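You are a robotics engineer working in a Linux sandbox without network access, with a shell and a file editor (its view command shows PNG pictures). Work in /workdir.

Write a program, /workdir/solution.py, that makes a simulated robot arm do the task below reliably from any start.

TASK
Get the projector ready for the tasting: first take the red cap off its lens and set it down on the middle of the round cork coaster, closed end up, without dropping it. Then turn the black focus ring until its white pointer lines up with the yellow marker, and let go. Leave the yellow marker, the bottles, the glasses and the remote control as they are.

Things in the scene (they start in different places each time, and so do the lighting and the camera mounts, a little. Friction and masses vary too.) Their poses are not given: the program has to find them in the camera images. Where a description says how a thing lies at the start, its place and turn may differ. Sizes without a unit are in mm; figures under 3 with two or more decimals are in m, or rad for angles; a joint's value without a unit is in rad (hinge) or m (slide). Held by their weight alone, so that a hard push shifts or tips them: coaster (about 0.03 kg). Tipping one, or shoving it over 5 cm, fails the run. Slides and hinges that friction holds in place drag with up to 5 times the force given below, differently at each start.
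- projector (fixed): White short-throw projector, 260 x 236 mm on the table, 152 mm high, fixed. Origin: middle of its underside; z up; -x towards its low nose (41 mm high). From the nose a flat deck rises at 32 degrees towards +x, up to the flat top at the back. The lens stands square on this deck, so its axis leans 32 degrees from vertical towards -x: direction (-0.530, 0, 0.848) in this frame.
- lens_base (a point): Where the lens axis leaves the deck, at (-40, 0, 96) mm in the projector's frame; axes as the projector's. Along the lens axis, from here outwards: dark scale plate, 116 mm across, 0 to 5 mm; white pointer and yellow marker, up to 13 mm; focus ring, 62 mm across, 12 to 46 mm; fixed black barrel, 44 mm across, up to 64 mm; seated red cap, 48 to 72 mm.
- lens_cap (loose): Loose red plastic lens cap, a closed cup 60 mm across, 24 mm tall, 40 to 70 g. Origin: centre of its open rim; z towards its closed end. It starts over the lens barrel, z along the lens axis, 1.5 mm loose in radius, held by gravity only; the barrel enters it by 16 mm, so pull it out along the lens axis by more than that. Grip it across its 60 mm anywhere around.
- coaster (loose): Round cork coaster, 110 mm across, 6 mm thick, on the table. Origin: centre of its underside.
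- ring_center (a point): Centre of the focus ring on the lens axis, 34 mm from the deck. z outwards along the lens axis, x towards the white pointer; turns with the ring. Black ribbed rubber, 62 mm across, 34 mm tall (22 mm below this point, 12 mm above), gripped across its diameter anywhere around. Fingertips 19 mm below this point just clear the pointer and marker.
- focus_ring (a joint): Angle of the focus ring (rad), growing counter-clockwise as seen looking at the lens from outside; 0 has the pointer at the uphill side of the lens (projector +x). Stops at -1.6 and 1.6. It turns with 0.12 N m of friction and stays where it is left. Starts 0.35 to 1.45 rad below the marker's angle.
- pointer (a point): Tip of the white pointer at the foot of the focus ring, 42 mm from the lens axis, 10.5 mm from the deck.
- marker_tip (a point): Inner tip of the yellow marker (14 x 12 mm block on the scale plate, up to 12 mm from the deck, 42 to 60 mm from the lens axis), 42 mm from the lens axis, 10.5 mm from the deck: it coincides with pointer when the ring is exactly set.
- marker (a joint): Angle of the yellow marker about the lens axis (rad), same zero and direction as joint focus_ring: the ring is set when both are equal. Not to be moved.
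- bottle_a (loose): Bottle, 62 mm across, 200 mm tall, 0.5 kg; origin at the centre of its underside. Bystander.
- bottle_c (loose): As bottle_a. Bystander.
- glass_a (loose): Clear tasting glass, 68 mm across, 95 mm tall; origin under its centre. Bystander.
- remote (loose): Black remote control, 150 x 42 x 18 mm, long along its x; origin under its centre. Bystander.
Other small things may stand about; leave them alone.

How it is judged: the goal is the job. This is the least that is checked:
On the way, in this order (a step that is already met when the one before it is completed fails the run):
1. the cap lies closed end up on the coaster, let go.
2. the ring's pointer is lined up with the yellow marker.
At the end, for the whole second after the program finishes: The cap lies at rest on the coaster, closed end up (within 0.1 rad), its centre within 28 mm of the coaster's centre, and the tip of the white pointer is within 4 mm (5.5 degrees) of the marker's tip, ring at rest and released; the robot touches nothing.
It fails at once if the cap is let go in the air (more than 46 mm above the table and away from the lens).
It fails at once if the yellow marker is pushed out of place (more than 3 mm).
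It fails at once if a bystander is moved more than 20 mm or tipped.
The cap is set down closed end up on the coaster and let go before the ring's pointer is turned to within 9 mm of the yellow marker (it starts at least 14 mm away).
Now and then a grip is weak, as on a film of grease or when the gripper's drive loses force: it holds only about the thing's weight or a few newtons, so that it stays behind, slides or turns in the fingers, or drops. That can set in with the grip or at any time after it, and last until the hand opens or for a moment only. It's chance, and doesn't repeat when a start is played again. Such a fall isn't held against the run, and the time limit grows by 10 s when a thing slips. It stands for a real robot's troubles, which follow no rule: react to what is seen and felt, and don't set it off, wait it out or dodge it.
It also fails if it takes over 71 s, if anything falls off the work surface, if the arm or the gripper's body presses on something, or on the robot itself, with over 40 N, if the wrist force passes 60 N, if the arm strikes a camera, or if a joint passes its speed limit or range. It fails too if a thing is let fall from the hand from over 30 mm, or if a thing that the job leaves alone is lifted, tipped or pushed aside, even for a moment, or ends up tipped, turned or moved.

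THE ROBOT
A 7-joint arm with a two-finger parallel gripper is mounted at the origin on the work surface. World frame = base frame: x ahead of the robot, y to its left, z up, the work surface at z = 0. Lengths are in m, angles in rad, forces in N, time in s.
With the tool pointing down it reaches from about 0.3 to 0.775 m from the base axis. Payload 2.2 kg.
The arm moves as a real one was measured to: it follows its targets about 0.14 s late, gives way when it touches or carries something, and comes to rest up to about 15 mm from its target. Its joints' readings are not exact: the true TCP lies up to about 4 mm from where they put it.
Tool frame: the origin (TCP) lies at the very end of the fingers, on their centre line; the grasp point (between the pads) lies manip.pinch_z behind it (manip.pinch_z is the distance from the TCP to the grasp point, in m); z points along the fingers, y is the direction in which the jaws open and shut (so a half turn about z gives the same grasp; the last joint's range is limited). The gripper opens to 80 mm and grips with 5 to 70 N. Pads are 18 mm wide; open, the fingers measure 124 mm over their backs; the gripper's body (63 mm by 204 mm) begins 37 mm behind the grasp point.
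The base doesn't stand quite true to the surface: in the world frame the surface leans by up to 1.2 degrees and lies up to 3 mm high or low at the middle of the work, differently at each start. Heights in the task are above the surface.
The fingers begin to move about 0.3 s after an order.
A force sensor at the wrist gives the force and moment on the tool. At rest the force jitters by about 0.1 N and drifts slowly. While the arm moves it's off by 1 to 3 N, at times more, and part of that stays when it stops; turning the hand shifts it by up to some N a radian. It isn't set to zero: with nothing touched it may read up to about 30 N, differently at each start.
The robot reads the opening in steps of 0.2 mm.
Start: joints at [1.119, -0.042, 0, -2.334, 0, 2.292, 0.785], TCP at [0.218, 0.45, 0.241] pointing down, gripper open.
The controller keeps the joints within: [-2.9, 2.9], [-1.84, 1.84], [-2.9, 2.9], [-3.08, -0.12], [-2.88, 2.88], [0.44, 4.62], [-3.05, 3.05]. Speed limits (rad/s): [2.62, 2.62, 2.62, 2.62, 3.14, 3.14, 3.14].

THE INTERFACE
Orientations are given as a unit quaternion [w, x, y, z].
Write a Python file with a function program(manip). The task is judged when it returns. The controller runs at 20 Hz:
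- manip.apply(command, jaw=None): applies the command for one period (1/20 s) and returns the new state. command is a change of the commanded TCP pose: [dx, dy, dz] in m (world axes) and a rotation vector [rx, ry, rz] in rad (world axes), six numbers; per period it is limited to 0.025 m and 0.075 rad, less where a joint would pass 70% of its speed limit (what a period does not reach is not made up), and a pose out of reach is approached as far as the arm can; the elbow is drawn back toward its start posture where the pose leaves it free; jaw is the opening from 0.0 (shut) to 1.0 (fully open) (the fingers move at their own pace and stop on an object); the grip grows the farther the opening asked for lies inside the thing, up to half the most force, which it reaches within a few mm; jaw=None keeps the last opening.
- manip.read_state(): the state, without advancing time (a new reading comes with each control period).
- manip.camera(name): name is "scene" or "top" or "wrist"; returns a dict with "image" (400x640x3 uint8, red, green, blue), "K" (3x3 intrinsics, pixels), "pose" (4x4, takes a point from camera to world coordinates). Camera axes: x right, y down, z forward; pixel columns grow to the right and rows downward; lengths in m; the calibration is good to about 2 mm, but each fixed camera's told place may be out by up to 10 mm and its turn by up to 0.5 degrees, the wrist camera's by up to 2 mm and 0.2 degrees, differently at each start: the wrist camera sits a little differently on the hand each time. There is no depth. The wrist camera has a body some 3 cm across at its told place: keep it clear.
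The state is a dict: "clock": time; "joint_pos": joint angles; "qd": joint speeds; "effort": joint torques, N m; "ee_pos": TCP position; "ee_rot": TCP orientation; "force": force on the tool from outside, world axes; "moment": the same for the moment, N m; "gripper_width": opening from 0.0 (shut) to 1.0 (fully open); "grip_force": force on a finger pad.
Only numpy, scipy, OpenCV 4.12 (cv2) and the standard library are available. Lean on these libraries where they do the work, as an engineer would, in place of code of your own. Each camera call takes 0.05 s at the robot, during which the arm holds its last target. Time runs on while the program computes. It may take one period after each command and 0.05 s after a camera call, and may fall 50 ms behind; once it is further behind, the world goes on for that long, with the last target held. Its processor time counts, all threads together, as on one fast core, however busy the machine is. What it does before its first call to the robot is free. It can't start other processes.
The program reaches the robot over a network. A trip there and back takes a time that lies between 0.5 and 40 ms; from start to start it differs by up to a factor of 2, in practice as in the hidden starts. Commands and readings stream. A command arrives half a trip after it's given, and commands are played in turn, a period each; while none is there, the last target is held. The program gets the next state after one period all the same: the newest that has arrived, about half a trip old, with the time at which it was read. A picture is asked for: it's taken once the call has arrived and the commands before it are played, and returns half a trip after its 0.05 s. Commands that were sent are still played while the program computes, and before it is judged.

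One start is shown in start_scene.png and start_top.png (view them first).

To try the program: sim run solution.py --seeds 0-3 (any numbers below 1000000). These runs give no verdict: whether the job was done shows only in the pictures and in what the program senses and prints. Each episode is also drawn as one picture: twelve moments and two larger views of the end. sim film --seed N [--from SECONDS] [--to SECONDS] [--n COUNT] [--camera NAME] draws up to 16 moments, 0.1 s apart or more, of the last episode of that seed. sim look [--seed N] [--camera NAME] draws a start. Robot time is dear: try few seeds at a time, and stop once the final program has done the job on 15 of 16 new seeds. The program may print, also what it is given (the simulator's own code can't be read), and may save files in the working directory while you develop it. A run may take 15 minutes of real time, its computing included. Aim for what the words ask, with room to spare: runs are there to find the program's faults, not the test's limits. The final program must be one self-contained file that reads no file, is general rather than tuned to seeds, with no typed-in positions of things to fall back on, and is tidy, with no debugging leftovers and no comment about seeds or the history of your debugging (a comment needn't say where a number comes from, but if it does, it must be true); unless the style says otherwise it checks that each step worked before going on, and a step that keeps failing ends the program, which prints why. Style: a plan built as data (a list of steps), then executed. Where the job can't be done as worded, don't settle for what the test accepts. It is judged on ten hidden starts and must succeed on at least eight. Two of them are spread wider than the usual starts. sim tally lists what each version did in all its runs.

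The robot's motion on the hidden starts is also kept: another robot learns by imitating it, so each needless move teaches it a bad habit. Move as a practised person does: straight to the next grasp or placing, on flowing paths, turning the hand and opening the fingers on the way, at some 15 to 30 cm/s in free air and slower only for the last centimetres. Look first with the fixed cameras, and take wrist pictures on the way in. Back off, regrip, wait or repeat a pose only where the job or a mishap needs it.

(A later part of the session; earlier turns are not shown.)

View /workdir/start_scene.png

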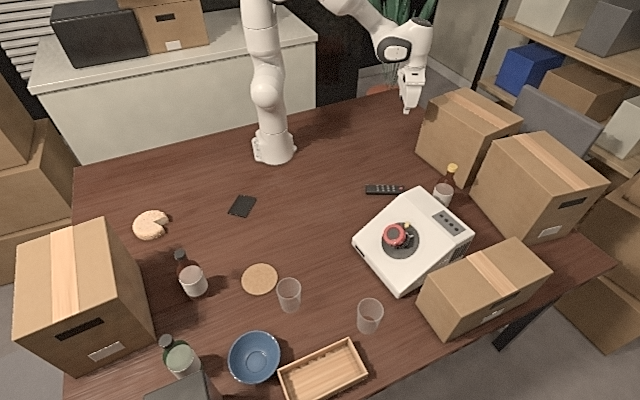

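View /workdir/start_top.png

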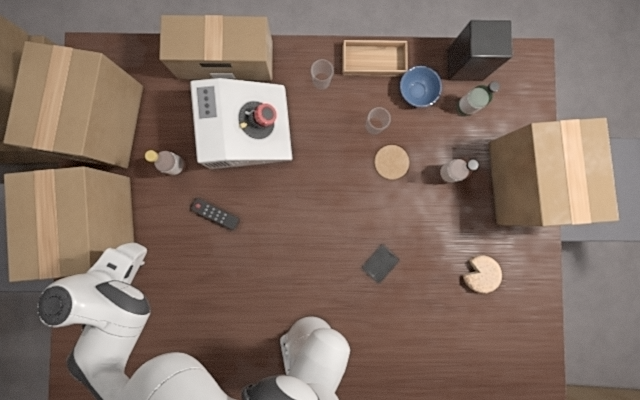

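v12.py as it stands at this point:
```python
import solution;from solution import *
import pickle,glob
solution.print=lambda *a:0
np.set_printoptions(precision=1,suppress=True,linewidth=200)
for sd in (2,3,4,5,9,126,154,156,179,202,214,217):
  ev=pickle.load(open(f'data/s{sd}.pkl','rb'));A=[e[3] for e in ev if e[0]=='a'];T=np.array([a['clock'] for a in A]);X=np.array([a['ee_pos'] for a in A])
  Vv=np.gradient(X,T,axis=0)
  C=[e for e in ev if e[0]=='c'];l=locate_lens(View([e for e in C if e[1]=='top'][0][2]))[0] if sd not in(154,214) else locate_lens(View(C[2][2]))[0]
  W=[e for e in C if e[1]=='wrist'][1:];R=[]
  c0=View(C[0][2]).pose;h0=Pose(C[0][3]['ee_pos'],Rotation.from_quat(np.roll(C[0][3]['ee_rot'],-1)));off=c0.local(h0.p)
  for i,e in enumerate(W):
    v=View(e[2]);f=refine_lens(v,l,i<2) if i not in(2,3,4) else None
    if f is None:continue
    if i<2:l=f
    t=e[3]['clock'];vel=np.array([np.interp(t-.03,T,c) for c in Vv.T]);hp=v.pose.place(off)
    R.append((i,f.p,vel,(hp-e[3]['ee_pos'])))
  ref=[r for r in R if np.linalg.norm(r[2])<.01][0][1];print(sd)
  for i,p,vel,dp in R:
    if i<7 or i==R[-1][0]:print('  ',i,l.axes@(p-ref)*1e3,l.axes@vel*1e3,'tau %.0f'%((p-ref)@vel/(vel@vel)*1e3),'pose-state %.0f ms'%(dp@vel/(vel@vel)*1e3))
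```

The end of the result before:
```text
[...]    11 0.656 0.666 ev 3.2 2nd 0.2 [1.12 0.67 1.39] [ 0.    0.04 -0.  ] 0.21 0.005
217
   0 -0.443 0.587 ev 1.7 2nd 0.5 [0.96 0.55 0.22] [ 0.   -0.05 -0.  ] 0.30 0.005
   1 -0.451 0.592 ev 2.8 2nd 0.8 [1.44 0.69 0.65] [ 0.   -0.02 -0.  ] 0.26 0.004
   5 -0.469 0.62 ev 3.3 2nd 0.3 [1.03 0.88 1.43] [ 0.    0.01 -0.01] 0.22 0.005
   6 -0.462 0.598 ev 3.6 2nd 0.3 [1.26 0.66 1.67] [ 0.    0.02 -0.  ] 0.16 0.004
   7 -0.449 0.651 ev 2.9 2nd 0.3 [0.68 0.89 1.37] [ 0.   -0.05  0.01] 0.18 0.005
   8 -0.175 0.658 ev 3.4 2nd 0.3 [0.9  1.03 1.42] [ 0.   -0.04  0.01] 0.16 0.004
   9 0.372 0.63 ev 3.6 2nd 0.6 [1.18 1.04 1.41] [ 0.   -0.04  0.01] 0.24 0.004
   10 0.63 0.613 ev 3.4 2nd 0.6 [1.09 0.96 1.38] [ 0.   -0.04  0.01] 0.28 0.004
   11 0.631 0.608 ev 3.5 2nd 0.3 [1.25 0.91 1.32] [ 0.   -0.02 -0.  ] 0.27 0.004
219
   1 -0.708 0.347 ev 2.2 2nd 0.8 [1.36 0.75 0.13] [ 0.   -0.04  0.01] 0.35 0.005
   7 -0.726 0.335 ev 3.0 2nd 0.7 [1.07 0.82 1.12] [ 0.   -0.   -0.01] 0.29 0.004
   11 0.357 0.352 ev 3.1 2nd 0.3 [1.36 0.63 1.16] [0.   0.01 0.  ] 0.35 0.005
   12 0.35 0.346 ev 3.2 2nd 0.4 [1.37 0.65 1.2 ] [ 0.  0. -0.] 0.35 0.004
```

```bash
cd /workdir && grep -n DBG solution.py; awk 'length>120' solution.py; wc -l solution.py; grep -n "STRIPE_ON\|POINTER_TIP" solution.py; cat solution.py
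```

```text
1097 solution.py
362:POINTER_TIP = Mark((0.036, DIAL_LEVEL), (0.0405, DIAL_LEVEL), 0.006, paleness)
363:STRIPE_ON_SIDE = Mark((0.0315, 0.016), (0.0315, 0.030), 0.006, paleness)
364:STRIPE_ON_TOP = Mark((0.025, 0.047), (0.029, 0.047), 0.006, paleness)
391:    scans = [scan_dial(view, lens, mark) for mark in (POINTER_TIP, STRIPE_ON_SIDE, STRIPE_ON_TOP)]
"""Take the cap off the projector's lens, put it on the coaster, then set the focus ring.

The fixed cameras give a first estimate of the scene, and wrist pictures taken on the way in
refine it. The job is the list PLAN at the end of the file; program() executes it.
"""
from collections import Counter, namedtuple

import cv2
import numpy as np
from scipy.integrate import cumulative_trapezoid
from scipy.interpolate import BPoly
from scipy.ndimage import maximum_filter1d, uniform_filter1d
from scipy.optimize import least_squares
from scipy.spatial.transform import Rotation

cv2.setNumThreads(1)

# Sizes of the things (m, rad). A "level" is a distance from the deck along the lens axis.
LEAN = np.radians(32.0)
LENS_BASE_X, LENS_BASE_Z = -0.040, 0.096
PROJECTOR_HALF, PROJECTOR_H = (0.130, 0.118), 0.152
PLATE_R, PLATE_LEVEL = 0.058, 0.005
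DIAL_LEVEL = 0.012                  # top of the pointer and the marker
RING_R, BARREL_LEVEL = 0.031, 0.064
CAP_R, CAP_H, CAP_LEVEL, CAP_PLAY = 0.030, 0.024, 0.048, 0.0015
CAP_DISC_R, CAP_DISC_H = 0.020, 0.001   # dark disc on the cap's closed end
COASTER_R, COASTER_H = 0.055, 0.006
GLASS_R, GLASS_H = 0.034, 0.095
BOTTLE_PARTS = ((0.034, 0.150), (0.018, 0.200))     # radius and top of body and neck; a glass fits inside

# The hand, as spheres (x, y, z, radius) in the tool frame.
HAND = np.array(
    [[0.0, y, z, 0.011] for y in (-0.051, 0.051) for z in (-0.011, -0.033)]             # open fingers
    + [[0.0, y, z, 0.032] for y in np.linspace(-0.07, 0.07, 5) for z in (-0.078, -0.105)]   # body
    + [[x, y, -0.056, 0.010] for x in (-0.02, 0.02) for y in (-0.092, 0.0, 0.092)]      # its lower edge
    + [[0.074, 0.020, -0.091, 0.022]]                                                   # camera
    + [[0.0, 0.0, z, 0.055] for z in (-0.16, -0.22, -0.28)])                            # wrist
JAW_SPAN = 0.080
SQUEEZE = 0.010                     # opening asked for, inside the thing's width
FIRM_GRIP = 15.0                    # pad force below which the grip has gone weak (N)
CAP_TIP_DEPTH = 0.003               # fingertips beyond the middle of the cap
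RING_TIP_LEVEL = 0.028              # fingertips on the ring
RING_LEAD = 0.018                   # a fast turn of the ring ends about this much short (rad)
HAND_LEANS = (-0.70, 0.87)          # most that the hand may lean near the table: camera low, camera high

# The arm.
PERIOD = 0.05
SHOULDER, WRIST_BACK = np.array([0.0, 0.0, 0.333]), 0.219
WRIST_REACH = (0.31, 0.79)          # distance of the wrist from the shoulder
MID_TWIST = np.pi / 4               # hand's yaw less its bearing, with the last joint at zero
TABLE_MIDDLE, TABLE_HALF = 0.48, (0.33, 0.62)       # the part of the table within reach
JOINT_SPEEDS = np.array([2.62, 2.62, 2.62, 2.62, 3.14, 3.14, 3.14])
SPEED, ACCELERATION, TURN_RATE = 0.28, 0.7, 1.2

# The cameras.
PICTURE_AGE = 0.011                 # a wrist picture is about this much older than its pose (s)
RED_BLEED = 1.5                     # red spreads this far into the cap's disc (pixels)

# What counts as done.
CAP_TOLERANCE, RING_TOLERANCE = 0.012, 0.028
ATTEMPTS = 4                        # per step

UP = np.array([0.0, 0.0, 1.0])
FLIP = Rotation.from_rotvec([np.pi, 0.0, 0.0])


class StepFailed(Exception):
    """A step did not do what it should."""


# ---------------------------------------------------------------------------- geometry

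def unit(v):
    return v / np.maximum(np.linalg.norm(v, axis=-1, keepdims=True), 1e-12)


def wrap(angle):
    return (angle + np.pi) % (2 * np.pi) - np.pi


def ease(u):
    u = np.clip(u, 0.0, 1.0)
    return u * u * (3 - 2 * u)


def shift_by(vector):
    return np.r_[vector, 0.0, 0.0, 0.0]


def spokes(angles):
    """Unit vectors in the xy plane."""
    return np.stack([np.cos(angles), np.sin(angles), np.zeros_like(angles)], -1)


def around(count):
    return spokes(np.arange(count) * 2 * np.pi / count)


class Pose(namedtuple("Pose", "p rot")):
    """Position and orientation. Differences are six numbers, like the robot's commands."""

    @property
    def axes(self):
        return self.rot.as_matrix().T

    def place(self, points):
        return self.p + np.asarray(points) @ self.axes

    def local(self, points):
        return (points - self.p) @ self.axes.T

    def moved(self, change):
        return Pose(self.p + change[:3], Rotation.from_rotvec(change[3:]) * self.rot)

    def minus(self, other):
        return np.r_[self.p - other.p, (self.rot * other.rot.inv()).as_rotvec()]

    def grasp(self, height, angle=0.0):
        """Tool pose that points down this frame's z, with the tool's x at `angle` about it."""
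        return Pose(self.place(UP * height), self.rot * Rotation.from_rotvec(UP * angle) * FLIP)

    @property
    def yaw(self):
        return np.arctan2(self.axes[0, 1], self.axes[0, 0])


def leaning(p, yaw, lean):
    """Frame whose x points uphill, towards `yaw`, and whose z leans away from it."""
    return Pose(np.asarray(p, float), Rotation.from_euler("ZY", [yaw, -lean]))


def swing_and_twist(hand):
    """The hand's tilt (x, y of a rotation vector) and its yaw, counted within the last joint's range."""
    back = -hand.axes[2]
    swing = unit(np.cross(UP, back)) * np.arccos(np.clip(back[2], -1, 1))
    yaw = Pose(hand.p, Rotation.from_rotvec(-swing) * hand.rot).yaw
    middle = np.arctan2(hand.p[1], hand.p[0]) + MID_TWIST
    return np.r_[swing[:2], middle + wrap(yaw - middle)]


def projector_distance(lens, points):
    """Distance of the points from the projector and its bare lens (less than true off the corners)."""
    body = leaning(lens.p, lens.yaw, 0.0).local(points) + [LENS_BASE_X, 0.0, LENS_BASE_Z]
    on_lens = lens.local(points)
    case = np.maximum.reduce([(np.abs(body[..., :2]) - PROJECTOR_HALF).max(-1),
                              body[..., 2] - PROJECTOR_H, on_lens[..., 2]])
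    barrel = np.maximum(np.linalg.norm(on_lens[..., :2], axis=-1) - RING_R,
                        np.abs(on_lens[..., 2]) - BARREL_LEVEL)
    return np.minimum(case, barrel)


Cap = namedtuple("Cap", "centre axis")      # the axis points to the closed end


# ---------------------------------------------------------------------------- vision

class View:
    """One calibrated picture. `correction` is a change of the camera's told pose."""

    def __init__(self, shot, correction=np.zeros(6)):
        self.rgb = shot["image"].astype(np.float32)
        self.pose = Pose(shot["pose"][:3, 3], Rotation.from_matrix(shot["pose"][:3, :3])).moved(correction)
        self.eye = self.pose.p
        self.to_pixels = self.pose.axes.T @ shot["K"].T

    def project(self, points):
        q = (points - self.eye) @ self.to_pixels
        return q[..., :2] / np.maximum(q[..., 2:], 1e-6)

    def ray(self, pixel):
        return unit(np.r_[pixel, 1.0] @ np.linalg.inv(self.to_pixels))

    def at_height(self, pixel, z):
        ray = self.ray(pixel)
        return self.eye + ray * (z - self.eye[2]) / ray[2]

    def pixels(self, pixels):
        return cv2.remap(self.rgb, pixels.astype(np.float32), None, cv2.INTER_LINEAR,
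                         borderMode=cv2.BORDER_REPLICATE)

    def colours(self, points):
        return self.pixels(self.project(points))


def brightness(c):
    return c @ np.float32([1 / 3, 1 / 3, 1 / 3])


def whiteness(c):
    return c[..., 2]


def paleness(c):
    return np.log(whiteness(c) + 10)


def redness(c):
    return (c[..., 0] - c[..., 1] - np.abs(c[..., 1] - c[..., 2])) / (c[..., 0] + 20)


def yellowness(c):
    return (c[..., 1] - c[..., 2] - np.abs(c[..., 0] - c[..., 1])) / (c[..., 1] + 20)


def corkness(c):
    return c @ np.float32([1.0, 0.5, -1.2])


def is_red(c):
    return redness(c) > np.minimum(0.22, 40 / (c[..., 0] + 20))      # the second bound admits glare


def red_mask(view):
    return is_red(cv2.GaussianBlur(view.rgb, (3, 3), 0.7)).astype(np.uint8)


def outlines(mask):
    """Convex outlines of the patches in a mask, largest first."""
    contours, _ = cv2.findContours(mask, cv2.RETR_EXTERNAL, cv2.CHAIN_APPROX_SIMPLE)
    hulls = [cv2.convexHull(c) for c in contours if len(c) > 5]
    return sorted((h for h in hulls if cv2.contourArea(h) > 50), key=cv2.contourArea, reverse=True)


def centroid(outline):
    m = cv2.moments(outline)
    return np.array([m["m10"], m["m01"]]) / m["m00"]


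def find_discs(view, frame, half, cell, radius, channel, ranks):
    """Search a patch of the frame's xy plane for discs that stand out in `channel`.

    A disc's score is the mean of the given ranks among 24 steps across its rim. Returns the
    centres and scores of the local maxima, best first.
    """
    pad = int(radius / cell) + 3
    nx, ny = (np.asarray(half) / cell).astype(int)
    grid = np.mgrid[-nx - pad:nx + pad + 1, -ny - pad:ny + pad + 1, 0:1][..., 0]
    points = frame.place(np.moveaxis(grid, 0, -1) * cell)
    plane = cv2.GaussianBlur(channel(view.colours(points)), (0, 0), 0.6)

    def shifted(offset):
        i, j = np.rint(offset[:2]).astype(int) + pad
        return plane[i:i + 2 * nx + 1, j:j + 2 * ny + 1]

    steps = [shifted((radius / cell - 1.4) * s) - shifted((radius / cell + 1.4) * s) for s in around(24)]
    score = np.sort(np.stack(steps, -1), -1)[..., ranks].mean(-1)
    i, j = np.nonzero(score == cv2.dilate(score, np.ones((pad, pad), np.uint8)))
    order = np.argsort(-score[i, j])
    return points[i[order] + pad, j[order] + pad], score[i, j][order]


Edges = namedtuple("Edges", "pixels normals inside outside")


def find_edges(view, points, outward, channel, reach):
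    """Steepest outward fall of `channel` within `reach` pixels of each expected rim point."""
    pixels = view.project(points)
    normals = unit(view.project(points + 1e-3 * outward) - pixels)
    offsets = np.arange(-reach - 1.5, reach + 1.6, 0.5)
    profile = channel(view.pixels(pixels[:, None] + offsets[:, None] * normals[:, None]))
    profile = cv2.GaussianBlur(profile, (5, 1), 1.0)
    fall = profile[:, :-4] - profile[:, 4:]
    pixels = pixels + offsets[2 + fall.argmax(1), None] * normals
    inside, outside = view.pixels(np.stack([pixels - 3 * normals, pixels + 3 * normals]))
    return Edges(pixels, normals, inside, outside)


Rim = namedtuple("Rim", "centre radius depth channel accept")

PLATE_RIM = Rim(UP * PLATE_LEVEL, PLATE_R - 0.0002, PLATE_LEVEL, lambda c: -whiteness(c),
                lambda i, o: (brightness(i) < 0.8 * brightness(o)) & ~is_red(i) & (redness(o) < 0.1))
SEATED_DISC_RIM = Rim(np.array([-CAP_PLAY, 0.0, CAP_LEVEL + CAP_H + CAP_DISC_H]), CAP_DISC_R, 0.0,
                      lambda c: c[..., 1] - c[..., 0], lambda i, o: is_red(o) & ~is_red(i))
COASTER_RIM = Rim(np.zeros(3), COASTER_R, COASTER_H, corkness,
                  lambda i, o: (corkness(i) > corkness(o) + 12) & ~is_red(i) & ~is_red(o))


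def fit_rims(view, rims, start, spread, reaches):
    """Fit a frame (x, y, z, yaw, lean) so that its circular rims match the picture's edges.

    `spread` says how far each value may stray from `start`; `reaches` are the search widths of
    the passes. Returns the frame and the least share of a rim that was matched.
    """
    outward = around(48)
    x, spread = np.array(start, float), np.array(spread)
    for reach in reaches:
        frame = leaning(x[:3], *x[3:])
        model, pixels, normals, owner = [], [], [], []
        for index, rim in enumerate(rims):
            local = rim.centre + rim.radius * outward
            wall_shows = ((view.eye - frame.place(local)) * (outward @ frame.axes)).sum(1) > 0
            local = local - np.outer(wall_shows, UP * rim.depth)
            edges = find_edges(view, frame.place(local), outward @ frame.axes, rim.channel, reach)
            good = rim.accept(edges.inside, edges.outside)
            model.extend(local[good])
            pixels.extend(edges.pixels[good])
            normals.extend(edges.normals[good])
            owner.extend([index] * good.sum())
        if len(owner) < 8:
            return frame, 0.0
        model, pixels, normals = np.array(model), np.array(pixels), np.array(normals)

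        def misfit(v):
            miss = view.project(leaning(v[:3], *v[3:]).place(model)) - pixels
            return np.r_[(miss * normals).sum(1), (v - start) / spread]

        fit = least_squares(misfit, x, loss="soft_l1", f_scale=0.7, x_scale=spread, max_nfev=8)
        x = fit.x
    matched = np.bincount(owner, np.abs(fit.fun[:-5]) < 1.5, len(rims))
    return leaning(x[:3], *x[3:]), matched.min() / len(outward)


def locate_lens(view):
    """Lens frame from a fixed camera, and its score.

    A red patch gives the place; the yaw is the one that best puts the dark plate and the pale
    outline of the projector around it.
    """
    level = CAP_LEVEL + CAP_H / 2
    yaws = np.arange(-np.pi, np.pi, 0.03)
    flat = Rotation.from_rotvec(np.outer(yaws, UP)).as_matrix().swapaxes(1, 2)
    axes = leaning(np.zeros(3), 0.0, LEAN).axes @ flat
    scaled = around(48)[:, :2] / np.abs(around(48)[:, :2]).max(1, keepdims=True)
    foot = np.c_[scaled * PROJECTOR_HALF - [LENS_BASE_X, 0.0], np.full(48, -LENS_BASE_Z)]
    wall_height = np.minimum(LENS_BASE_Z + foot[:, :1] * np.tan(LEAN), PROJECTOR_H)
    wall_normals = np.c_[np.trunc(scaled), np.zeros(48)] @ flat

    def step(points, outward):
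        return whiteness(view.colours(points + 0.006 * outward) - view.colours(points - 0.006 * outward)).mean(1)

    found, best = None, 0.0
    for outline in outlines(red_mask(view))[:3]:
        cap = view.at_height(centroid(outline), LENS_BASE_Z + level * np.cos(LEAN))
        base, outward = cap - level * axes[:, 2:], around(32) @ axes
        walls = base + foot @ flat
        hidden = ((view.eye - walls) * wall_normals).sum(-1, keepdims=True) < 0
        score = (step(base + PLATE_LEVEL * axes[:, 2:] + PLATE_R * outward, outward)
                 - step(walls + hidden * wall_height * UP, wall_normals))
        k = score.argmax()
        if score[k] > best:
            found, best = leaning(base[k, 0], yaws[k], LEAN), score[k]
    return found, best


def refine_lens(view, lens, capped):
    """Lens frame from a wrist picture, or None if the lens does not show well."""
    plate = Pose(lens.place(UP * PLATE_LEVEL), lens.rot)
    centres, _ = find_discs(view, plate, (0.036, 0.036), 0.003, PLATE_R, PLATE_RIM.channel, slice(8, 22))
    start = np.r_[lens.p + centres[0] - plate.p, lens.yaw, np.arccos(lens.axes[2, 2])]
    if capped:
        rims, spread = [PLATE_RIM, SEATED_DISC_RIM], [0.02, 0.02, 0.01, 0.1, 0.003]
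    else:
        rims, spread = [PLATE_RIM], [0.02, 0.02, 0.005, 0.002, 0.002]
    fitted, share = fit_rims(view, rims, start, spread, (14, 6, 3))
< truncated lines 360-778 >
... self.coaster = locate_coaster(top)
        if self.coaster is None:
            self.coaster = locate_coaster(scene)
        if score < 60 or self.coaster is None:
            raise StepFailed("the capped lens and the coaster were not both found")
        self.uprights = locate_uprights(top, self.lens, self.coaster, 0.07)
        more = locate_uprights(scene, self.lens, self.coaster, 0.2)
        self.uprights = np.vstack([self.uprights, more[self.distance_to_uprights(more) > 0.09]])

    def see_lens(self, view, capped):
        lens = refine_lens(view, self.lens, capped)
        if lens is not None:
            self.lens = lens
            self.see_dial(view)
        return lens is not None

    def see_dial(self, view):
        """Update the pointer's and the marker's angles. Returns whether the pointer showed."""
        pointer, marker = read_pointer(view, self.lens), read_marker(view, self.lens)
        self.pointer = self.pointer if pointer is None else pointer
        self.marker = self.marker if marker is None else marker
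        return pointer is not None

    def lens_looks(self, capped, far, near):
        """Two wrist pictures on the way in, of which at least one must show the lens."""
        seen = []

        def see(view):
            seen.append(self.see_lens(view, capped))
            if seen == [False, False]:
                raise StepFailed("the wrist camera did not find the lens")

        return [(-far, see), (-near, see)]

    def see_coaster(self, view):
        found = refine_coaster(view, self.coaster)
        if found is not None:
            self.uprights = self.uprights + (found - self.coaster)[:2]
            self.coaster = found

    def cap_is_on_coaster(self, cap):
        offset = cap.centre - self.coaster - UP * CAP_H / 2
        return cap.axis[2] > np.cos(0.4) and np.linalg.norm(offset) < CAP_TOLERANCE

    def spot_resting_cap(self):
        """Rough place of the cap, once two pictures agree on it."""
        for camera in ("wrist", "top", "scene"):
            last = None
            for _ in range(12):
                spot = spot_cap(self.arm.look(camera), self.lens)
                if spot is None:
                    break
                if last is not None and np.linalg.norm(spot - last) < 0.003:
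                    return spot
                last = spot
                self.arm.settle()
        return None

    def cap_is_seated(self, view):
        lens = refine_lens(view, self.lens, capped=True)
        if lens is None or lens.axes[2] @ self.lens.axes[2] < np.cos(0.06):
            return False
        self.lens = Pose(lens.p, self.lens.rot)
        return True

    def move_clear(self, goal):
        """Go to a pose high above the table, rising first if the hand is low."""
        rise = UP * (0.12 - self.arm.target.p[2])
        leave = rise if rise[2] > 0.005 else setting_off(goal.p - self.arm.target.p, 0.6)
        self.arm.flow(lambda: goal, leave, UP * 0.002)

    def find_cap(self):
        """After a mishap: see where the cap is and how it lies."""
        arm = self.arm
        arm.let_go()
        if self.cap is not None and np.linalg.norm(arm.target.p - self.cap.centre) < 0.03:
            self.retreat(0.05)
        if self.cap_is_seated(arm.look()):
            self.cap_is = ON_LENS
            return
        spot = self.spot_resting_cap()
        if spot is None:
            self.move_clear(self.home)
            spot = self.spot_resting_cap()
        if spot is None:
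            raise StepFailed("no camera sees the cap")

        def hover(yaw):
            return leaning(spot + UP * 0.11, yaw, 0.0).grasp(0.0)

        if np.linalg.norm(self.lens.local(spot) - UP * BARREL_LEVEL) < 0.045:
            self.move_clear(self.lens.grasp(BARREL_LEVEL + 0.07))
        else:
            self.move_clear(hover(self.choose(self.any_yaw(), hover)))
        view = arm.look()
        if self.cap_is_seated(view):
            self.cap_is = ON_LENS
            return
        axes = np.vstack([UP, -UP, around(6), unit(around(3) + UP)])
        cap = fit_cap(view, [Cap(spot, axis) for axis in axes])
        if cap is None:
            raise StepFailed("the wrist camera did not make out how the cap lies")
        if np.linalg.norm(cap.centre - self.coaster) < COASTER_R + CAP_R:
            self.see_coaster(view)
        self.cap, self.cap_is = cap, PLACED if self.cap_is_on_coaster(cap) else LYING

    # The cap

    def grip_cap(self):
        lying, self.cap_is = self.cap_is == LYING, UNCHECKED
        goal = self.reach_lying_cap() if lying else self.reach_seated_cap()
        self.arm.close_on(goal, 2 * CAP_R)
        hand = self.arm.pose
        self.held = Cap(hand.local(self.cap.centre), hand.axes @ self.cap.axis)
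        self.cap_is = HELD

    def seated_grasp(self):
        return self.lens.grasp(CAP_LEVEL + CAP_H / 2 - CAP_TIP_DEPTH)

    def reach_seated_cap(self):
        arm, entry = self.arm, 0.03 * self.lens.axes[2]
        way = self.seated_grasp().p - arm.target.p
        if np.linalg.norm(way) > 0.2:
            arm.flow(self.seated_grasp, setting_off(way, 0.6), entry, self.lens_looks(True, 0.12, 0.055))
        elif np.linalg.norm(way) > 0.04:
            arm.flow(self.seated_grasp, setting_off(way + entry, 0.0), entry)
        else:
            arm.let_go()
            arm.glide(self.seated_grasp())
        self.cap = Cap(self.lens.place(UP * (CAP_LEVEL + CAP_H / 2)), self.lens.axes[2])
        return self.seated_grasp()

    def reach_lying_cap(self):
        """Grip across the diameter, leaning as far towards the closed end as the table allows."""
        axis = self.cap.axis
        lean, uphill = np.arccos(axis[2]), np.arctan2(-axis[1], -axis[0])
        if lean < 0.25:
            options = [(yaw, 0.0) for yaw in self.any_yaw()]
        elif lean > np.pi - 0.25:
            options = [(yaw, HAND_LEANS[1]) for yaw in self.any_yaw()]
        else:
            options = [(uphill, min(lean, HAND_LEANS[1])), (uphill + np.pi, max(-lean, HAND_LEANS[0]))]

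        def hand_for(option):
            frame = leaning(self.cap.centre, *option)
            return frame.grasp(-CAP_TIP_DEPTH * abs(frame.axes[2] @ axis))

        def see(view):
            cap = fit_cap(view, [self.cap])
            if cap is None or np.linalg.norm(cap.centre - self.cap.centre) > 0.015:
                raise StepFailed("the cap is not where it was seen")
            self.cap = cap

        option = self.choose(options, hand_for)
        arrive = -0.05 * hand_for(option).axes[2]
        leave = setting_off(hand_for(option).p + arrive - self.arm.target.p, 0.3)
        self.arm.flow(lambda: hand_for(option), leave, arrive, [(-0.045, see)])
        return hand_for(option)

    def check_cap_held(self):
        if self.arm.opening < 2 * CAP_R - 0.8 * SQUEEZE:
            self.cap_is = UNCHECKED
            raise StepFailed("the cap slipped out of the fingers")
        lift = np.linalg.norm(self.arm.pose.p - self.seated_grasp().p)
        if self.arm.state["grip_force"] < FIRM_GRIP and lift < 0.007:
            self.arm.stop_here()
            self.cap_is = ON_LENS
            raise StepFailed("the grip went weak with the cap still on the lens")

    def see_held_cap(self, view):
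        """Measure how the cap sits in the fingers, for it may have slid or turned."""
        hand = self.arm.hand_in(view)
        cap = fit_cap(view, [Cap(hand.place(self.held.centre), self.held.axis @ hand.axes)], worst_miss=1.5)
        if cap is None:
            return
        held = Cap(hand.local(cap.centre), hand.axes @ cap.axis)
        slid = np.linalg.norm(held.centre - self.held.centre)
        if slid < 0.035 and (slid > 0.006 or held.axis @ self.held.axis < np.cos(0.25)):
            self.held = held

    def placing_pose(self, yaw, gap):
        """Hand pose that holds the cap `gap` above the middle of the coaster, closed end up.

        A cap that is too far over for the hand to right it in one go is stood on its side.
        """
        lean = np.arctan2(self.held.axis[0], -self.held.axis[2])
        if abs(lean - np.clip(lean, *HAND_LEANS)) > 0.4:
            lean -= np.sign(lean) * np.pi / 2
        hand = leaning(self.coaster, yaw, np.clip(lean, *HAND_LEANS)).grasp(0.0)
        upright = min(abs((self.held.axis @ hand.axes)[2]), 1.0)
        height = CAP_H / 2 * upright + CAP_R * np.sqrt(1 - upright ** 2) + gap
        return hand.moved(shift_by(UP * height - self.held.centre @ hand.axes))

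    def carry_cap(self):
        """Pull the cap off along the lens axis (or lift it off the table) and bring it just above the coaster."""
        yaw = self.choose(self.any_yaw(), lambda yaw: self.placing_pose(yaw, 0.0))
        off_table = self.arm.target.p[2] < GLASS_H
        leave = UP * (0.11 - self.arm.target.p[2]) if off_table else self.back_out(0.032)
        self.arm.flow(lambda: self.placing_pose(yaw, 0.007), leave, UP * self.coaster_drop(),
                      [(-0.13, self.see_held_cap), (-0.075, self.see_coaster)], self.check_cap_held, 0.03)

    def set_cap_down(self):
        """Lower the cap until the coaster is felt, and let go."""
        arm = self.arm
        forces, floor = [arm.force[2]], arm.target.p[2] - 0.025
        while arm.force[2] - np.median(forces) < 3.0:
            if arm.target.p[2] < floor:
                raise StepFailed("the cap did not touch the coaster")
            forces.append(arm.force[2])
            arm.track(arm.target.moved(shift_by(-UP * 0.025 * PERIOD)))
            self.check_cap_held()
        arm.stop_here()
        self.cap = Cap(arm.pose.place(self.held.centre), self.held.axis @ arm.pose.axes)
        self.cap_is = UNCHECKED
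        arm.let_go(2 * CAP_R + 0.004)
        if self.cap.axis[2] < 0.7:
            raise StepFailed("the cap stands on its side and needs another grip")

    def see_placed_cap(self, view):
        self.see_coaster(view)
        cap = fit_cap(view, [self.cap])
        if cap is None or not self.cap_is_on_coaster(cap):
            raise StepFailed("the cap is not closed end up on the middle of the coaster")
        self.cap_is = PLACED

    # The ring

    def ring_grasp(self):
        """Grip from which the hand swings evenly about the uphill side, with the pointer in view."""
        angle = 0.0
        if self.pointer is not None and self.marker is not None:
            angle = np.clip((self.pointer - self.marker) / 2, self.pointer - 0.5, self.pointer + 0.5)
        return self.lens.grasp(RING_TIP_LEVEL, angle)

    def reach_ring(self):
        """Go to the ring, checking the cap on the way up; at the ring already, turn back for a new grip."""
        looks = self.lens_looks(False, 0.11, 0.055)
        if self.cap_is != PLACED:
            looks.append((0.075, self.see_placed_cap))
        if np.linalg.norm(self.lens.local(self.arm.target.p)[:2]) > 0.02:
            leave = self.back_out(max(self.coaster_drop() + 0.01 - self.arm.target.p[2], 0.005))
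            self.arm.flow(self.ring_grasp, leave, 0.045 * self.lens.axes[2], looks)
        else:
            self.arm.let_go()
            self.arm.glide(self.ring_grasp())

    def grip_ring(self):
        self.arm.close_on(self.ring_grasp(), 2 * RING_R)

    def shortfall(self, view):
        """Angle by which the pointer is short of the marker."""
        if not self.see_dial(view) or self.marker is None:
            raise StepFailed("the pointer and the marker were not both seen")
        return self.marker - self.pointer

    def turn_ring(self):
        """Turn about the lens axis, watching that the pointer keeps up with the hand."""
        arm, axis = self.arm, np.r_[0.0, 0.0, 0.0, self.lens.axes[2]]
        first, start = arm.look(), arm.target
        planned = goal = self.shortfall(first) + RING_LEAD
        angle = rate = 0.0
        checkpoints, settling = [c for c in (0.4, planned - 0.15) if 0.2 < c <= planned - 0.15], 0
        for _ in range(120):
            left = goal - angle
            wanted = np.sign(left) * min(TURN_RATE, np.sqrt(4.0 * abs(left)), abs(left) / PERIOD)
            rate += np.clip(wanted - rate, -4.0 * PERIOD, 4.0 * PERIOD)
            angle += rate * PERIOD
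            arm.track(start.moved(axis * angle), free=np.outer(axis, axis))
            settling = settling + 1 if abs(goal - angle) < 1e-3 else 0
            if settling > 4 or (checkpoints and angle > checkpoints[0]):
                view = arm.look()
                short = self.shortfall(view)
                if settling and abs(short) < RING_TOLERANCE:
                    return
                turned = (view.pose.rot * first.pose.rot.inv()).as_rotvec() @ axis[3:]
                goal = turned + short + (0.0 if settling else RING_LEAD)
                if abs(goal - planned) > 0.22:
                    break
                checkpoints, settling = [c for c in checkpoints if c > angle + 0.2], 0
        raise StepFailed("the ring did not follow the hand")

    def release_ring(self):
        self.arm.let_go(2 * RING_R + 0.004)
        self.retreat(0.07)
        self.arm.settle()
        if abs(self.shortfall(self.arm.look())) > 2 * RING_TOLERANCE:
            raise StepFailed("the pointer is off the marker")


# A step runs only while the cap's state is among `when`. If it fails, the plan goes back to `retry_from`.
Step = namedtuple("Step", "name action when retry_from")

PLAN = [
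    Step("survey the table", Job.survey, (ON_LENS,), "survey the table"),
    Step("find the cap", Job.find_cap, (UNCHECKED,), "find the cap"),
    Step("grip the cap", Job.grip_cap, (ON_LENS, LYING), "find the cap"),
    Step("carry the cap to the coaster", Job.carry_cap, (HELD,), "find the cap"),
    Step("set the cap down", Job.set_cap_down, (HELD,), "find the cap"),
    Step("check the cap and reach for the ring", Job.reach_ring, (UNCHECKED, PLACED), "find the cap"),
    Step("grip the ring", Job.grip_ring, (PLACED,), "check the cap and reach for the ring"),
    Step("turn the ring", Job.turn_ring, (PLACED,), "check the cap and reach for the ring"),
    Step("let go of the ring", Job.release_ring, (PLACED,), "check the cap and reach for the ring"),
]


def program(manip):
    job, failures, index = Job(manip), Counter(), 0
    names = [step.name for step in PLAN]
    while index < len(PLAN):
        step = PLAN[index]
        index += 1
        if job.cap_is not in step.when:
            continue
        try:
            step.action(job)
        except StepFailed as why:
            job.arm.brake()
            failures[step.name] += 1
            if failures[step.name] == ATTEMPTS:
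                print(f"Stopped: '{step.name}' failed {ATTEMPTS} times: {why}.")
                return
            print(f"'{step.name}' failed at {job.arm.state['clock']:.1f} s: {why}.")
            index = names.index(step.retry_from)
    miss = np.degrees(abs(job.marker - job.pointer))
    print(f"Done: the cap is on the coaster, and the pointer is {miss:.1f} degrees from the marker.")
```

```bash
cd /workdir && sed -n 355,600p solution.py
```

```bash
cd /workdir && sed -n 600,782p solution.py
```

```text
    return fitted if share > 0.3 else None


Mark = namedtuple("Mark", "start end width channel")    # a line of (radius, level) about the lens axis

DIAL_ANGLES = np.arange(-2.2, 2.2, 0.005)
MARKER = Mark((0.049, DIAL_LEVEL), (0.056, DIAL_LEVEL), 0.013, yellowness)
POINTER_TIP = Mark((0.036, DIAL_LEVEL), (0.0405, DIAL_LEVEL), 0.006, paleness)
STRIPE_ON_SIDE = Mark((0.0315, 0.016), (0.0315, 0.030), 0.006, paleness)
STRIPE_ON_TOP = Mark((0.025, 0.047), (0.029, 0.047), 0.006, paleness)


def scan_dial(view, lens, mark):
    """For each dial angle: how far a mark there stands out from both its sides, and its exact angle."""
    radii, levels = np.linspace(mark.start, mark.end, 6).T[..., None, None]
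    points = lens.place(radii * spokes(DIAL_ANGLES) + levels * UP)
    profile = np.sort(mark.channel(view.colours(points)), 0)[1:4].mean(0)
    width = int(mark.width / radii.mean() / (DIAL_ANGLES[1] - DIAL_ANGLES[0]))
    smooth = uniform_filter1d(profile, int(0.6 * width) | 1)
    near = np.clip(np.arange(len(profile))[:, None] + np.arange(-width, width + 1), 0, len(profile) - 1)
    contrast = np.maximum(smooth - smooth[near[:, [0, -1]]].max(1), 1e-6)
    weight = np.clip((profile[near] - smooth[:, None]) / contrast[:, None] + 0.7, 1e-6, 0.4)
    return contrast, np.average(DIAL_ANGLES[near], 1, weight)


def read_marker(view, lens):
    """Angle of the yellow marker about the lens axis, or None."""
    contrast, angle = scan_dial(view, lens, MARKER)
    return angle[contrast.argmax()] if contrast.max() > 0.08 else None


def read_pointer(view, lens):
    """Angle of the white pointer, or None.

    Glare on the plate can hide the pointer's tip, but not its stripe on the matt ring.
    """
    scans = [scan_dial(view, lens, mark) for mark in (POINTER_TIP, STRIPE_ON_SIDE, STRIPE_ON_TOP)]
    evidence = sum(maximum_filter1d(contrast, 31) for contrast, _ in scans)
    if evidence.max() > 1.0:
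        near = np.abs(DIAL_ANGLES - DIAL_ANGLES[evidence == evidence.max()].mean()) < 0.1
        for contrast, angle in scans:
            best = np.argmax(contrast * near)
            if contrast[best] > 0.5:
                return angle[best]
    return None


def table_frame(z):
    """Middle of the part of the table that the arm can reach, at height z."""
    return leaning([TABLE_MIDDLE, 0.0, z], 0.0, 0.0)


def locate_coaster(view):
    """Centre of the coaster's top from a fixed camera, or None. The whole rim must show."""
    centres, scores = find_discs(view, table_frame(COASTER_H), TABLE_HALF, 0.004, COASTER_R, corkness, slice(1, 2))
    return centres[0] if scores[0] > 16 else None


def refine_coaster(view, coaster):
    """Centre of the coaster's top from a wrist picture, or None."""
    centres, _ = find_discs(view, leaning(coaster, 0.0, 0.0), (0.036, 0.036), 0.003,
                            COASTER_R, corkness, slice(12, 22))
    start = np.r_[centres[0], 0.0, 0.0]
    fitted, share = fit_rims(view, [COASTER_RIM], start, [0.02, 0.02, 0.003, 0.001, 0.001], (10, 3))
    return fitted.p if share > 0.3 else None


def locate_uprights(view, lens, coaster, least_score):
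    """Places (x, y) of the glasses and bottles, which show as pale discs or rings."""
    centres, scores = find_discs(view, table_frame(GLASS_H), TABLE_HALF, 0.003, GLASS_R + 0.002,
                                 paleness, slice(4, 15))
    centres = centres[scores > least_score] * [1, 1, 0]
    apart = np.linalg.norm(centres - coaster, axis=1) > COASTER_R + 0.02
    return centres[apart & (projector_distance(lens, centres) > 0.015), :2]


def spot_cap(view, lens):
    """Rough centre of a cap that lies anywhere: where its line of sight nears the table or projector."""
    for outline in outlines(red_mask(view)):
        middle = centroid(outline)
        ray = view.ray(middle)
        depths = np.arange(0.05, 1.8, 0.004)
        points = view.eye + depths[:, None] * ray
        first = np.argmax(np.minimum(points[:, 2], projector_distance(lens, points)) < CAP_H / 2)
        radius = depths[first] * max(np.linalg.norm(view.ray(p) - ray) for p in outline[:, 0])
        if 0.6 < radius / CAP_R < 1.5 and np.linalg.norm(points[first, :2]) < 0.9:
            return points[first]
    return None


def cap_edges(view):
    """Convex outline of the cap in a wrist picture, and pixels on the rim of its dark disc."""
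    mask = red_mask(view)
    parts = outlines(mask)
    if not parts:
        return None, None
    middle, radius = cv2.minEnclosingCircle(parts[0])
    hull = cv2.convexHull(np.vstack([part for part in parts if np.linalg.norm(centroid(part) - middle) < 1.5 * radius
                                     and cv2.contourArea(part) > 0.1 * cv2.contourArea(parts[0])]))
    not_red = cv2.fillConvexPoly(np.zeros_like(mask), hull, 1) & (1 - mask)
    holes, _ = cv2.findContours(cv2.morphologyEx(not_red, cv2.MORPH_OPEN, np.ones((5, 5), np.uint8)),
                                cv2.RETR_EXTERNAL, cv2.CHAIN_APPROX_NONE)
    hole = max(holes, key=cv2.contourArea, default=None)
    if hole is None or cv2.contourArea(hole) < 0.06 * cv2.contourArea(hull):
        return hull[:, 0], np.zeros((0, 2))
    rim = hole[::len(hole) // 48 + 1, 0]
    nearby = redness(view.pixels(rim[:, None] + 3.5 * around(8)[:, :2]))
    return hull[:, 0], rim[np.ptp(nearby, axis=1) > 0.18]      # the disc ends sharply, glare fades


def fit_cap(view, guesses, worst_miss=2.2):
    """The cap whose outline and dark disc best match a wrist picture, or None."""
    hull, rim = cap_edges(view)
    if hull is None:
        return None

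    # Shapes are compared by their extent in many directions, except where the picture cuts them off.
    ring = around(32)
    hull_spans, rim_spans = hull @ ring[:, :2].T, rim @ ring[:, :2].T
    farthest = hull[hull_spans.argmax(0)]
    whole = np.all((farthest > 2) & (farthest < np.array(view.rgb.shape[1::-1]) - 3), axis=1)
    if whole.sum() < 10:
        return None
    wall = (CAP_R - 0.0002) * ring
    shapes = (np.vstack([wall + UP * CAP_H / 2, wall - UP * CAP_H / 2]),
              CAP_DISC_R * ring + UP * (CAP_H / 2 + CAP_DISC_H))

    def misfit(x, rot):
        frame = Pose(x[:3], rot * Rotation.from_rotvec([x[3], x[4], 0.0]))
        body, disc = ((view.project(frame.place(shape)) @ ring[:, :2].T).max(0) for shape in shapes)
        return np.r_[(body - hull_spans.max(0))[whole], (rim_spans - disc).max(1) + RED_BLEED]

    found = None
    for guess in guesses:
        rot = Rotation.align_vectors([guess.axis], [UP])[0]
        x = np.r_[guess.centre, 0.0, 0.0]
        for loss, scale in (("soft_l1", 5.0), ("cauchy", 1.0)):
            fit = least_squares(misfit, x, args=(rot,), loss=loss, f_scale=scale, ftol=1e-3,
                                x_scale=[0.01, 0.01, 0.01, 0.3, 0.3], max_nfev=12)
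            x = fit.x
        miss = np.minimum(np.abs(fit.fun), 4.0).mean()
        cap = Cap(x[:3], (rot * Rotation.from_rotvec([x[3], x[4], 0.0])).apply(UP))
        facing = cap.axis @ unit(view.eye - cap.centre)
        if (facing > 0 if len(rim) > 5 else facing < 0.1) and miss < worst_miss:
            found, worst_miss = cap, miss
    return found


# ---------------------------------------------------------------------------- motion

def setting_off(way, climb):
    """The exit of a path that starts in free air: along `way`, climbing a little."""
    return 0.002 * unit(unit(way) + climb * UP)


class Path:
    """A straight exit, a curve and a straight entry, timed within the speed limits.

    The hand turns during the curve.
    """

    def __init__(self, start, goal, leave, arrive, end_speed):
        a, b = start.p + leave, goal.p + arrive
        handle = max(0.33 * np.linalg.norm(b - a), 0.005)
        curve = BPoly(np.array([a, a + handle * unit(leave), b + handle * unit(arrive), b])[:, None], [0, 1])
        coarse = np.vstack([start.p, curve(np.linspace(0, 1, 200)), goal.p])
        along = np.r_[0, np.cumsum(np.linalg.norm(np.diff(coarse, axis=0), axis=1))]
        self.length = along[-1]
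        s = np.linspace(0, self.length, 200)
        points = np.stack([np.interp(s, along, c) for c in coarse.T], -1)
        first, last = swing_and_twist(start), swing_and_twist(goal)
        angles = first + np.outer(ease((s - along[1]) / (along[-2] - along[1])), last - first)
        self.table = np.c_[s, points, angles]

        bend = np.linalg.norm(np.gradient(np.gradient(points, s, axis=0), s, axis=0), axis=1)
        turn = np.linalg.norm(np.gradient(angles, s, axis=0), axis=1)
        limit = np.minimum.reduce([np.sqrt(1.3 * ACCELERATION / (bend + 1e-6)), TURN_RATE / (turn + 1e-6),
                                   np.minimum(SPEED, 0.04 + 2.5 * (self.length - s)), 0.06 + 3.0 * s])
        limit[0], limit[-1] = 0.02, max(end_speed, 0.02)
        speed = np.sqrt((limit ** 2 + 2 * ACCELERATION * np.abs(s[:, None] - s)).min(1))
        self.times = cumulative_trapezoid(1 / speed, s, initial=0)
        self.duration = self.times[-1]

    def at(self, time):
        """Distance gone and pose."""
        gone, x, y, z, tilt_x, tilt_y, yaw = (np.interp(time, self.times, c) for c in self.table.T)
        rot = Rotation.from_rotvec([tilt_x, tilt_y, 0.0]) * Rotation.from_rotvec(UP * yaw) * FLIP
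        return gone, Pose(np.array([x, y, z]), rot)


class Arm:
    """Follows reference poses, correcting the sag and friction of the arm from its readings.

    The error is taken against a lagging copy of the reference, so the arm's delay is not fought.
    Each constant has three values for position and three for orientation.
    """

    LAG, FREQUENCY = np.repeat([0.18, 0.14], 3), np.repeat([7.5, 20.0], 3)
    GAIN_P, GAIN_I, GAIN_D = np.repeat([0.8, 0.5], 3), np.repeat([0.22, 0.22], 3), np.repeat([1.5, 0.0], 3)
    ERROR_LIMIT = np.repeat([0.01, 0.05], 3)
    BUMP_FORCE = 25.0

    def __init__(self, manip):
        self.manip = manip
        self.state = manip.read_state()
        self.anchor()
        camera = self.look().pose
        self.hand_in_camera = Pose(camera.local(self.pose.p), camera.rot.inv() * self.pose.rot)

    @property
    def pose(self):
        return Pose(np.array(self.state["ee_pos"]), Rotation.from_quat(np.roll(self.state["ee_rot"], -1)))

    @property
    def opening(self):
        return self.state["gripper_width"] * JAW_SPAN

    @property
    def force(self):
        return np.array(self.state["force"])

    def look(self, camera="wrist"):
        shot = self.manip.camera(camera)
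        if camera != "wrist":
            return View(shot)
        velocity = self.pace + shift_by(np.cross(self.pace[3:], shot["pose"][:3, 3] - self.pose.p))
        return View(shot, -PICTURE_AGE * velocity)

    def hand_in(self, view):
        """Pose of the hand at the moment of a wrist picture."""
        return Pose(view.pose.place(self.hand_in_camera.p), view.pose.rot * self.hand_in_camera.rot)

    def track(self, pose, opening=None, free=np.eye(6)):
        """One period towards `pose`. Errors are corrected only in the directions `free`."""
        move = pose.minus(self.target)
        error = np.clip(self.target.minus(self.pose) - self.behind, -self.ERROR_LIMIT, self.ERROR_LIMIT)
        speed = max(np.linalg.norm(move[:3]) / PERIOD, 0.6 * np.linalg.norm(self.pace[:3]))
        weight = 1 / (1 + (speed / 0.13) ** 2)      # the lag is known too poorly to correct much at speed
        push = weight * (self.GAIN_P * error + self.GAIN_D * (error - self.error))
        command = move + free @ (weight * self.GAIN_I * error + push - self.push)
        clock = self.state["clock"]
        self.state = self.manip.apply(command, None if opening is None else opening / JAW_SPAN)

        elapsed = max(self.state["clock"] - clock, 0.0)
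        count = max(round(elapsed / PERIOD), 1)
        dt = elapsed / count
```

```text
        dt = elapsed / count
        pull = dt * self.FREQUENCY ** 2
        for _ in range(count):
            self.pace = (self.pace + pull * self.behind) / (1 + pull * self.LAG)
            self.behind = self.behind - dt * self.pace
        self.behind = self.behind + move
        self.target, self.move, self.error, self.push = pose, move, error, push

    def hold(self, opening=None):
        """One period without moving the command, for when the hand touches something."""
        self.track(self.target, opening, np.zeros((6, 6)))

    def settle(self):
        """Let the arm catch up with its reference."""
        for _ in range(3):
            self.track(self.target)

    def anchor(self):
        """Make the pose that the hand has come to the new reference."""
        self.target = self.pose
        self.move, self.behind, self.pace, self.error, self.push = np.zeros((5, 6))

    def stop_here(self):
        """Take back the motion that the arm has not yet carried out."""
        self.track(self.pose, free=np.zeros((6, 6)))
        self.anchor()

    def brake(self):
        while np.linalg.norm(self.move * [1, 1, 1, 0.2, 0.2, 0.2]) > 0.001:
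            self.track(self.target.moved(0.65 * self.move))

    def guard(self, rest_force):
        if np.linalg.norm(self.force - rest_force) > self.BUMP_FORCE:
            self.stop_here()
            raise StepFailed("the hand ran into something")

    def glide(self, goal):
        """A short straight move."""
        start, change, rest_force = self.target, goal.minus(self.target), self.force
        distance, angle = np.linalg.norm(change.reshape(2, 3), axis=1)
        duration = max(np.sqrt(6 * distance / ACCELERATION), 1.5 * distance / SPEED, 1.5 * angle / TURN_RATE)
        count = int(duration / PERIOD) + 1
        for k in range(count):
            self.track(start.moved(change * ease((k + 1) / count)))
            self.guard(rest_force)

    def safe_tempo(self, entry, remaining):
        """Share of the planned speed: less when a joint is hurrying, or the hand enters off its line."""
        load = np.max(np.abs(self.state["qd"]) / JOINT_SPEEDS)
        off_line = np.linalg.norm(np.cross((self.target.minus(self.pose) - self.behind)[:3], entry))
        return min(np.interp(load, [0.48, 0.7], [1.0, 0.45]),
                   np.interp(off_line, [0.01, 0.02], [1.0, 0.2]) if remaining < 0.05 else 1.0)

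    def flow(self, goal, leave, arrive, looks=(), watch=None, end_speed=0.0):
        """Move to goal() in one sweep: out along `leave`, in against `arrive`.

        `looks` holds (distance, function): a wrist picture is taken that far along the path
        (negative: before its end) and handed to the function, which may change goal().
        `watch` is called in every period.
        """
        planned = goal()
        path = Path(self.target, planned, leave, arrive, end_speed)
        looks = sorted(((d if d > 0 else path.length + d, see) for d, see in looks), key=lambda look: look[0])
        shift, shift_rate = np.zeros((2, 6))        # blends in the changes of the goal
        rest_force, time, gone, tempo = self.force, 0.0, 0.0, 1.0
        while time < path.duration:
            tempo += 0.35 * (self.safe_tempo(unit(arrive), path.length - gone) - tempo)
            time += tempo * PERIOD
            shift_rate += 0.12 * (goal().minus(planned) - shift) - 0.6 * shift_rate
            shift += shift_rate
            gone, pose = path.at(time)
            self.track(pose.moved(shift))
            self.guard(rest_force)
            if watch:
                watch()
            if looks and gone >= looks[0][0]:
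                looks.pop(0)[1](self.look())

    def close_on(self, goal, width):
        """Close the fingers while the arm settles at `goal`, and check the grip."""
        for _ in range(20):
            if np.linalg.norm(goal.p - self.pose.p) < 0.009:
                break
            self.track(goal)
        else:
            raise StepFailed("the hand did not get to the grasp")
        for _ in range(30):
            before = self.opening
            if before > width + 0.006:
                self.track(goal, width - SQUEEZE)
            else:
                self.hold(width - SQUEEZE)
                if abs(self.opening - before) < 0.0006:
                    break
        self.anchor()
        if abs(self.opening - width) > 0.004:
            raise StepFailed(f"the fingers closed to {self.opening * 1e3:.0f} mm, not {width * 1e3:.0f} mm")

    def let_go(self, enough=JAW_SPAN - 0.004):
        """Open the fingers, and return once they are `enough` apart."""
        for _ in range(30):
            self.hold(JAW_SPAN)
            if self.opening > enough:
                self.anchor()
                return
        raise StepFailed("the fingers did not open")


# ---------------------------------------------------------------------------- the job

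# States of the cap. It is unchecked from leaving the hand until a picture has shown where it is.
ON_LENS, UNCHECKED, LYING, HELD, PLACED = "on the lens", "unchecked", "lying", "held", "placed"


class Job:
    """What is known of the scene, and the steps that act on it."""

    def __init__(self, manip):
        self.arm = Arm(manip)
        self.home = self.arm.pose
        self.lens = None            # frame at the lens's base: z along its axis, x uphill
        self.coaster = None         # centre of its top
        self.uprights = None        # places of the glasses and bottles
        self.pointer = self.marker = None       # their angles about the lens axis
        self.cap = None             # the cap where it lies
        self.held = None            # the cap in the tool frame
        self.cap_is = ON_LENS

    # Room for the hand

    def distance_to_uprights(self, points):
        return np.linalg.norm(points[..., None, :2] - self.uprights, axis=-1).min(-1, initial=1.0)

    def margins(self, hand):
        """Margins of a hand pose: each part's to the things on the table, then the arm's to its limits."""
        centres = hand.place(HAND[:, :3])
        beside = self.distance_to_uprights(centres)
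        free = [np.maximum(beside - radius, centres[:, 2] - top) for radius, top in BOTTLE_PARTS]
        free = np.min(free + [projector_distance(self.lens, centres)], axis=0) - HAND[:, 3]
        reach = np.linalg.norm(hand.place(-UP * WRIST_BACK) - SHOULDER)
        twist = wrap(hand.yaw - np.arctan2(hand.p[1], hand.p[0]) - MID_TWIST)
        return np.r_[free, reach - WRIST_REACH[0], WRIST_REACH[1] - reach, 0.1 * (2.6 - abs(twist))]

    def choose(self, options, hand_for):
        """The option whose hand pose leaves room and needs little turning."""
        hands = [hand_for(option) for option in options]
        now = swing_and_twist(self.arm.target)
        margins = np.array([self.margins(hand) for hand in hands])
        turn = np.array([np.linalg.norm(swing_and_twist(hand) - now) for hand in hands])
        best = np.argmin(2 * (np.maximum(1 - margins / 0.04, 0) ** 3).sum(1) + 0.12 * turn)
        if margins[best].min() < -0.012:
            raise StepFailed("there is no room for the hand")
        return options[best]

    def coaster_drop(self):
        """Height of the upright stretch above the coaster: taller where something stands close by."""
        return 0.14 if self.distance_to_uprights(self.coaster) < 0.16 else 0.07

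    def any_yaw(self):
        return self.arm.target.yaw + np.arange(36) * np.pi / 18

    def back_out(self, distance):
        return -distance * self.arm.target.axes[2]

    def retreat(self, distance):
        self.arm.glide(self.arm.target.moved(shift_by(self.back_out(distance))))

    # Looking

    def survey(self):
        """Look with both fixed cameras, as glare can hide a thing from either."""
        top, scene = self.arm.look("top"), self.arm.look("scene")
        self.lens, score = max(locate_lens(top), locate_lens(scene), key=lambda found: found[1])
        self.coaster = locate_coaster(top)
        if self.coaster is None:
            self.coaster = locate_coaster(scene)
        if score < 60 or self.coaster is None:
            raise StepFailed("the capped lens and the coaster were not both found")
        self.uprights = locate_uprights(top, self.lens, self.coaster, 0.07)
        more = locate_uprights(scene, self.lens, self.coaster, 0.2)
        self.uprights = np.vstack([self.uprights, more[self.distance_to_uprights(more) > 0.09]])

    def see_lens(self, view, capped):
```

```bash
cd /workdir && sed -i 's/for mark in (POINTER_TIP, STRIPE_ON_SIDE, STRIPE_ON_TOP)\]/for mark in (POINTER_TIP, STRIPE_ON_TOP, STRIPE_ON_SIDE)]/' solution.py && python3 -c "import solution" && sim run solution.py --seeds 5001
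```

```text
seed 5001: ran (15.48 s)
  peaks (forces smoothed over 0.04 s; joint_speed as a share of its limit): {'wrist_N': 10.11, 'joint_speed': 0.46}
  printed:
    Done: the cap is on the coaster, and the pointer is 0.4 degrees from the marker.
seed 5001 drawn, picture: /workdir/pics/film_48_5001.png
1 run
```

View /workdir/pics/film_48_5001.png

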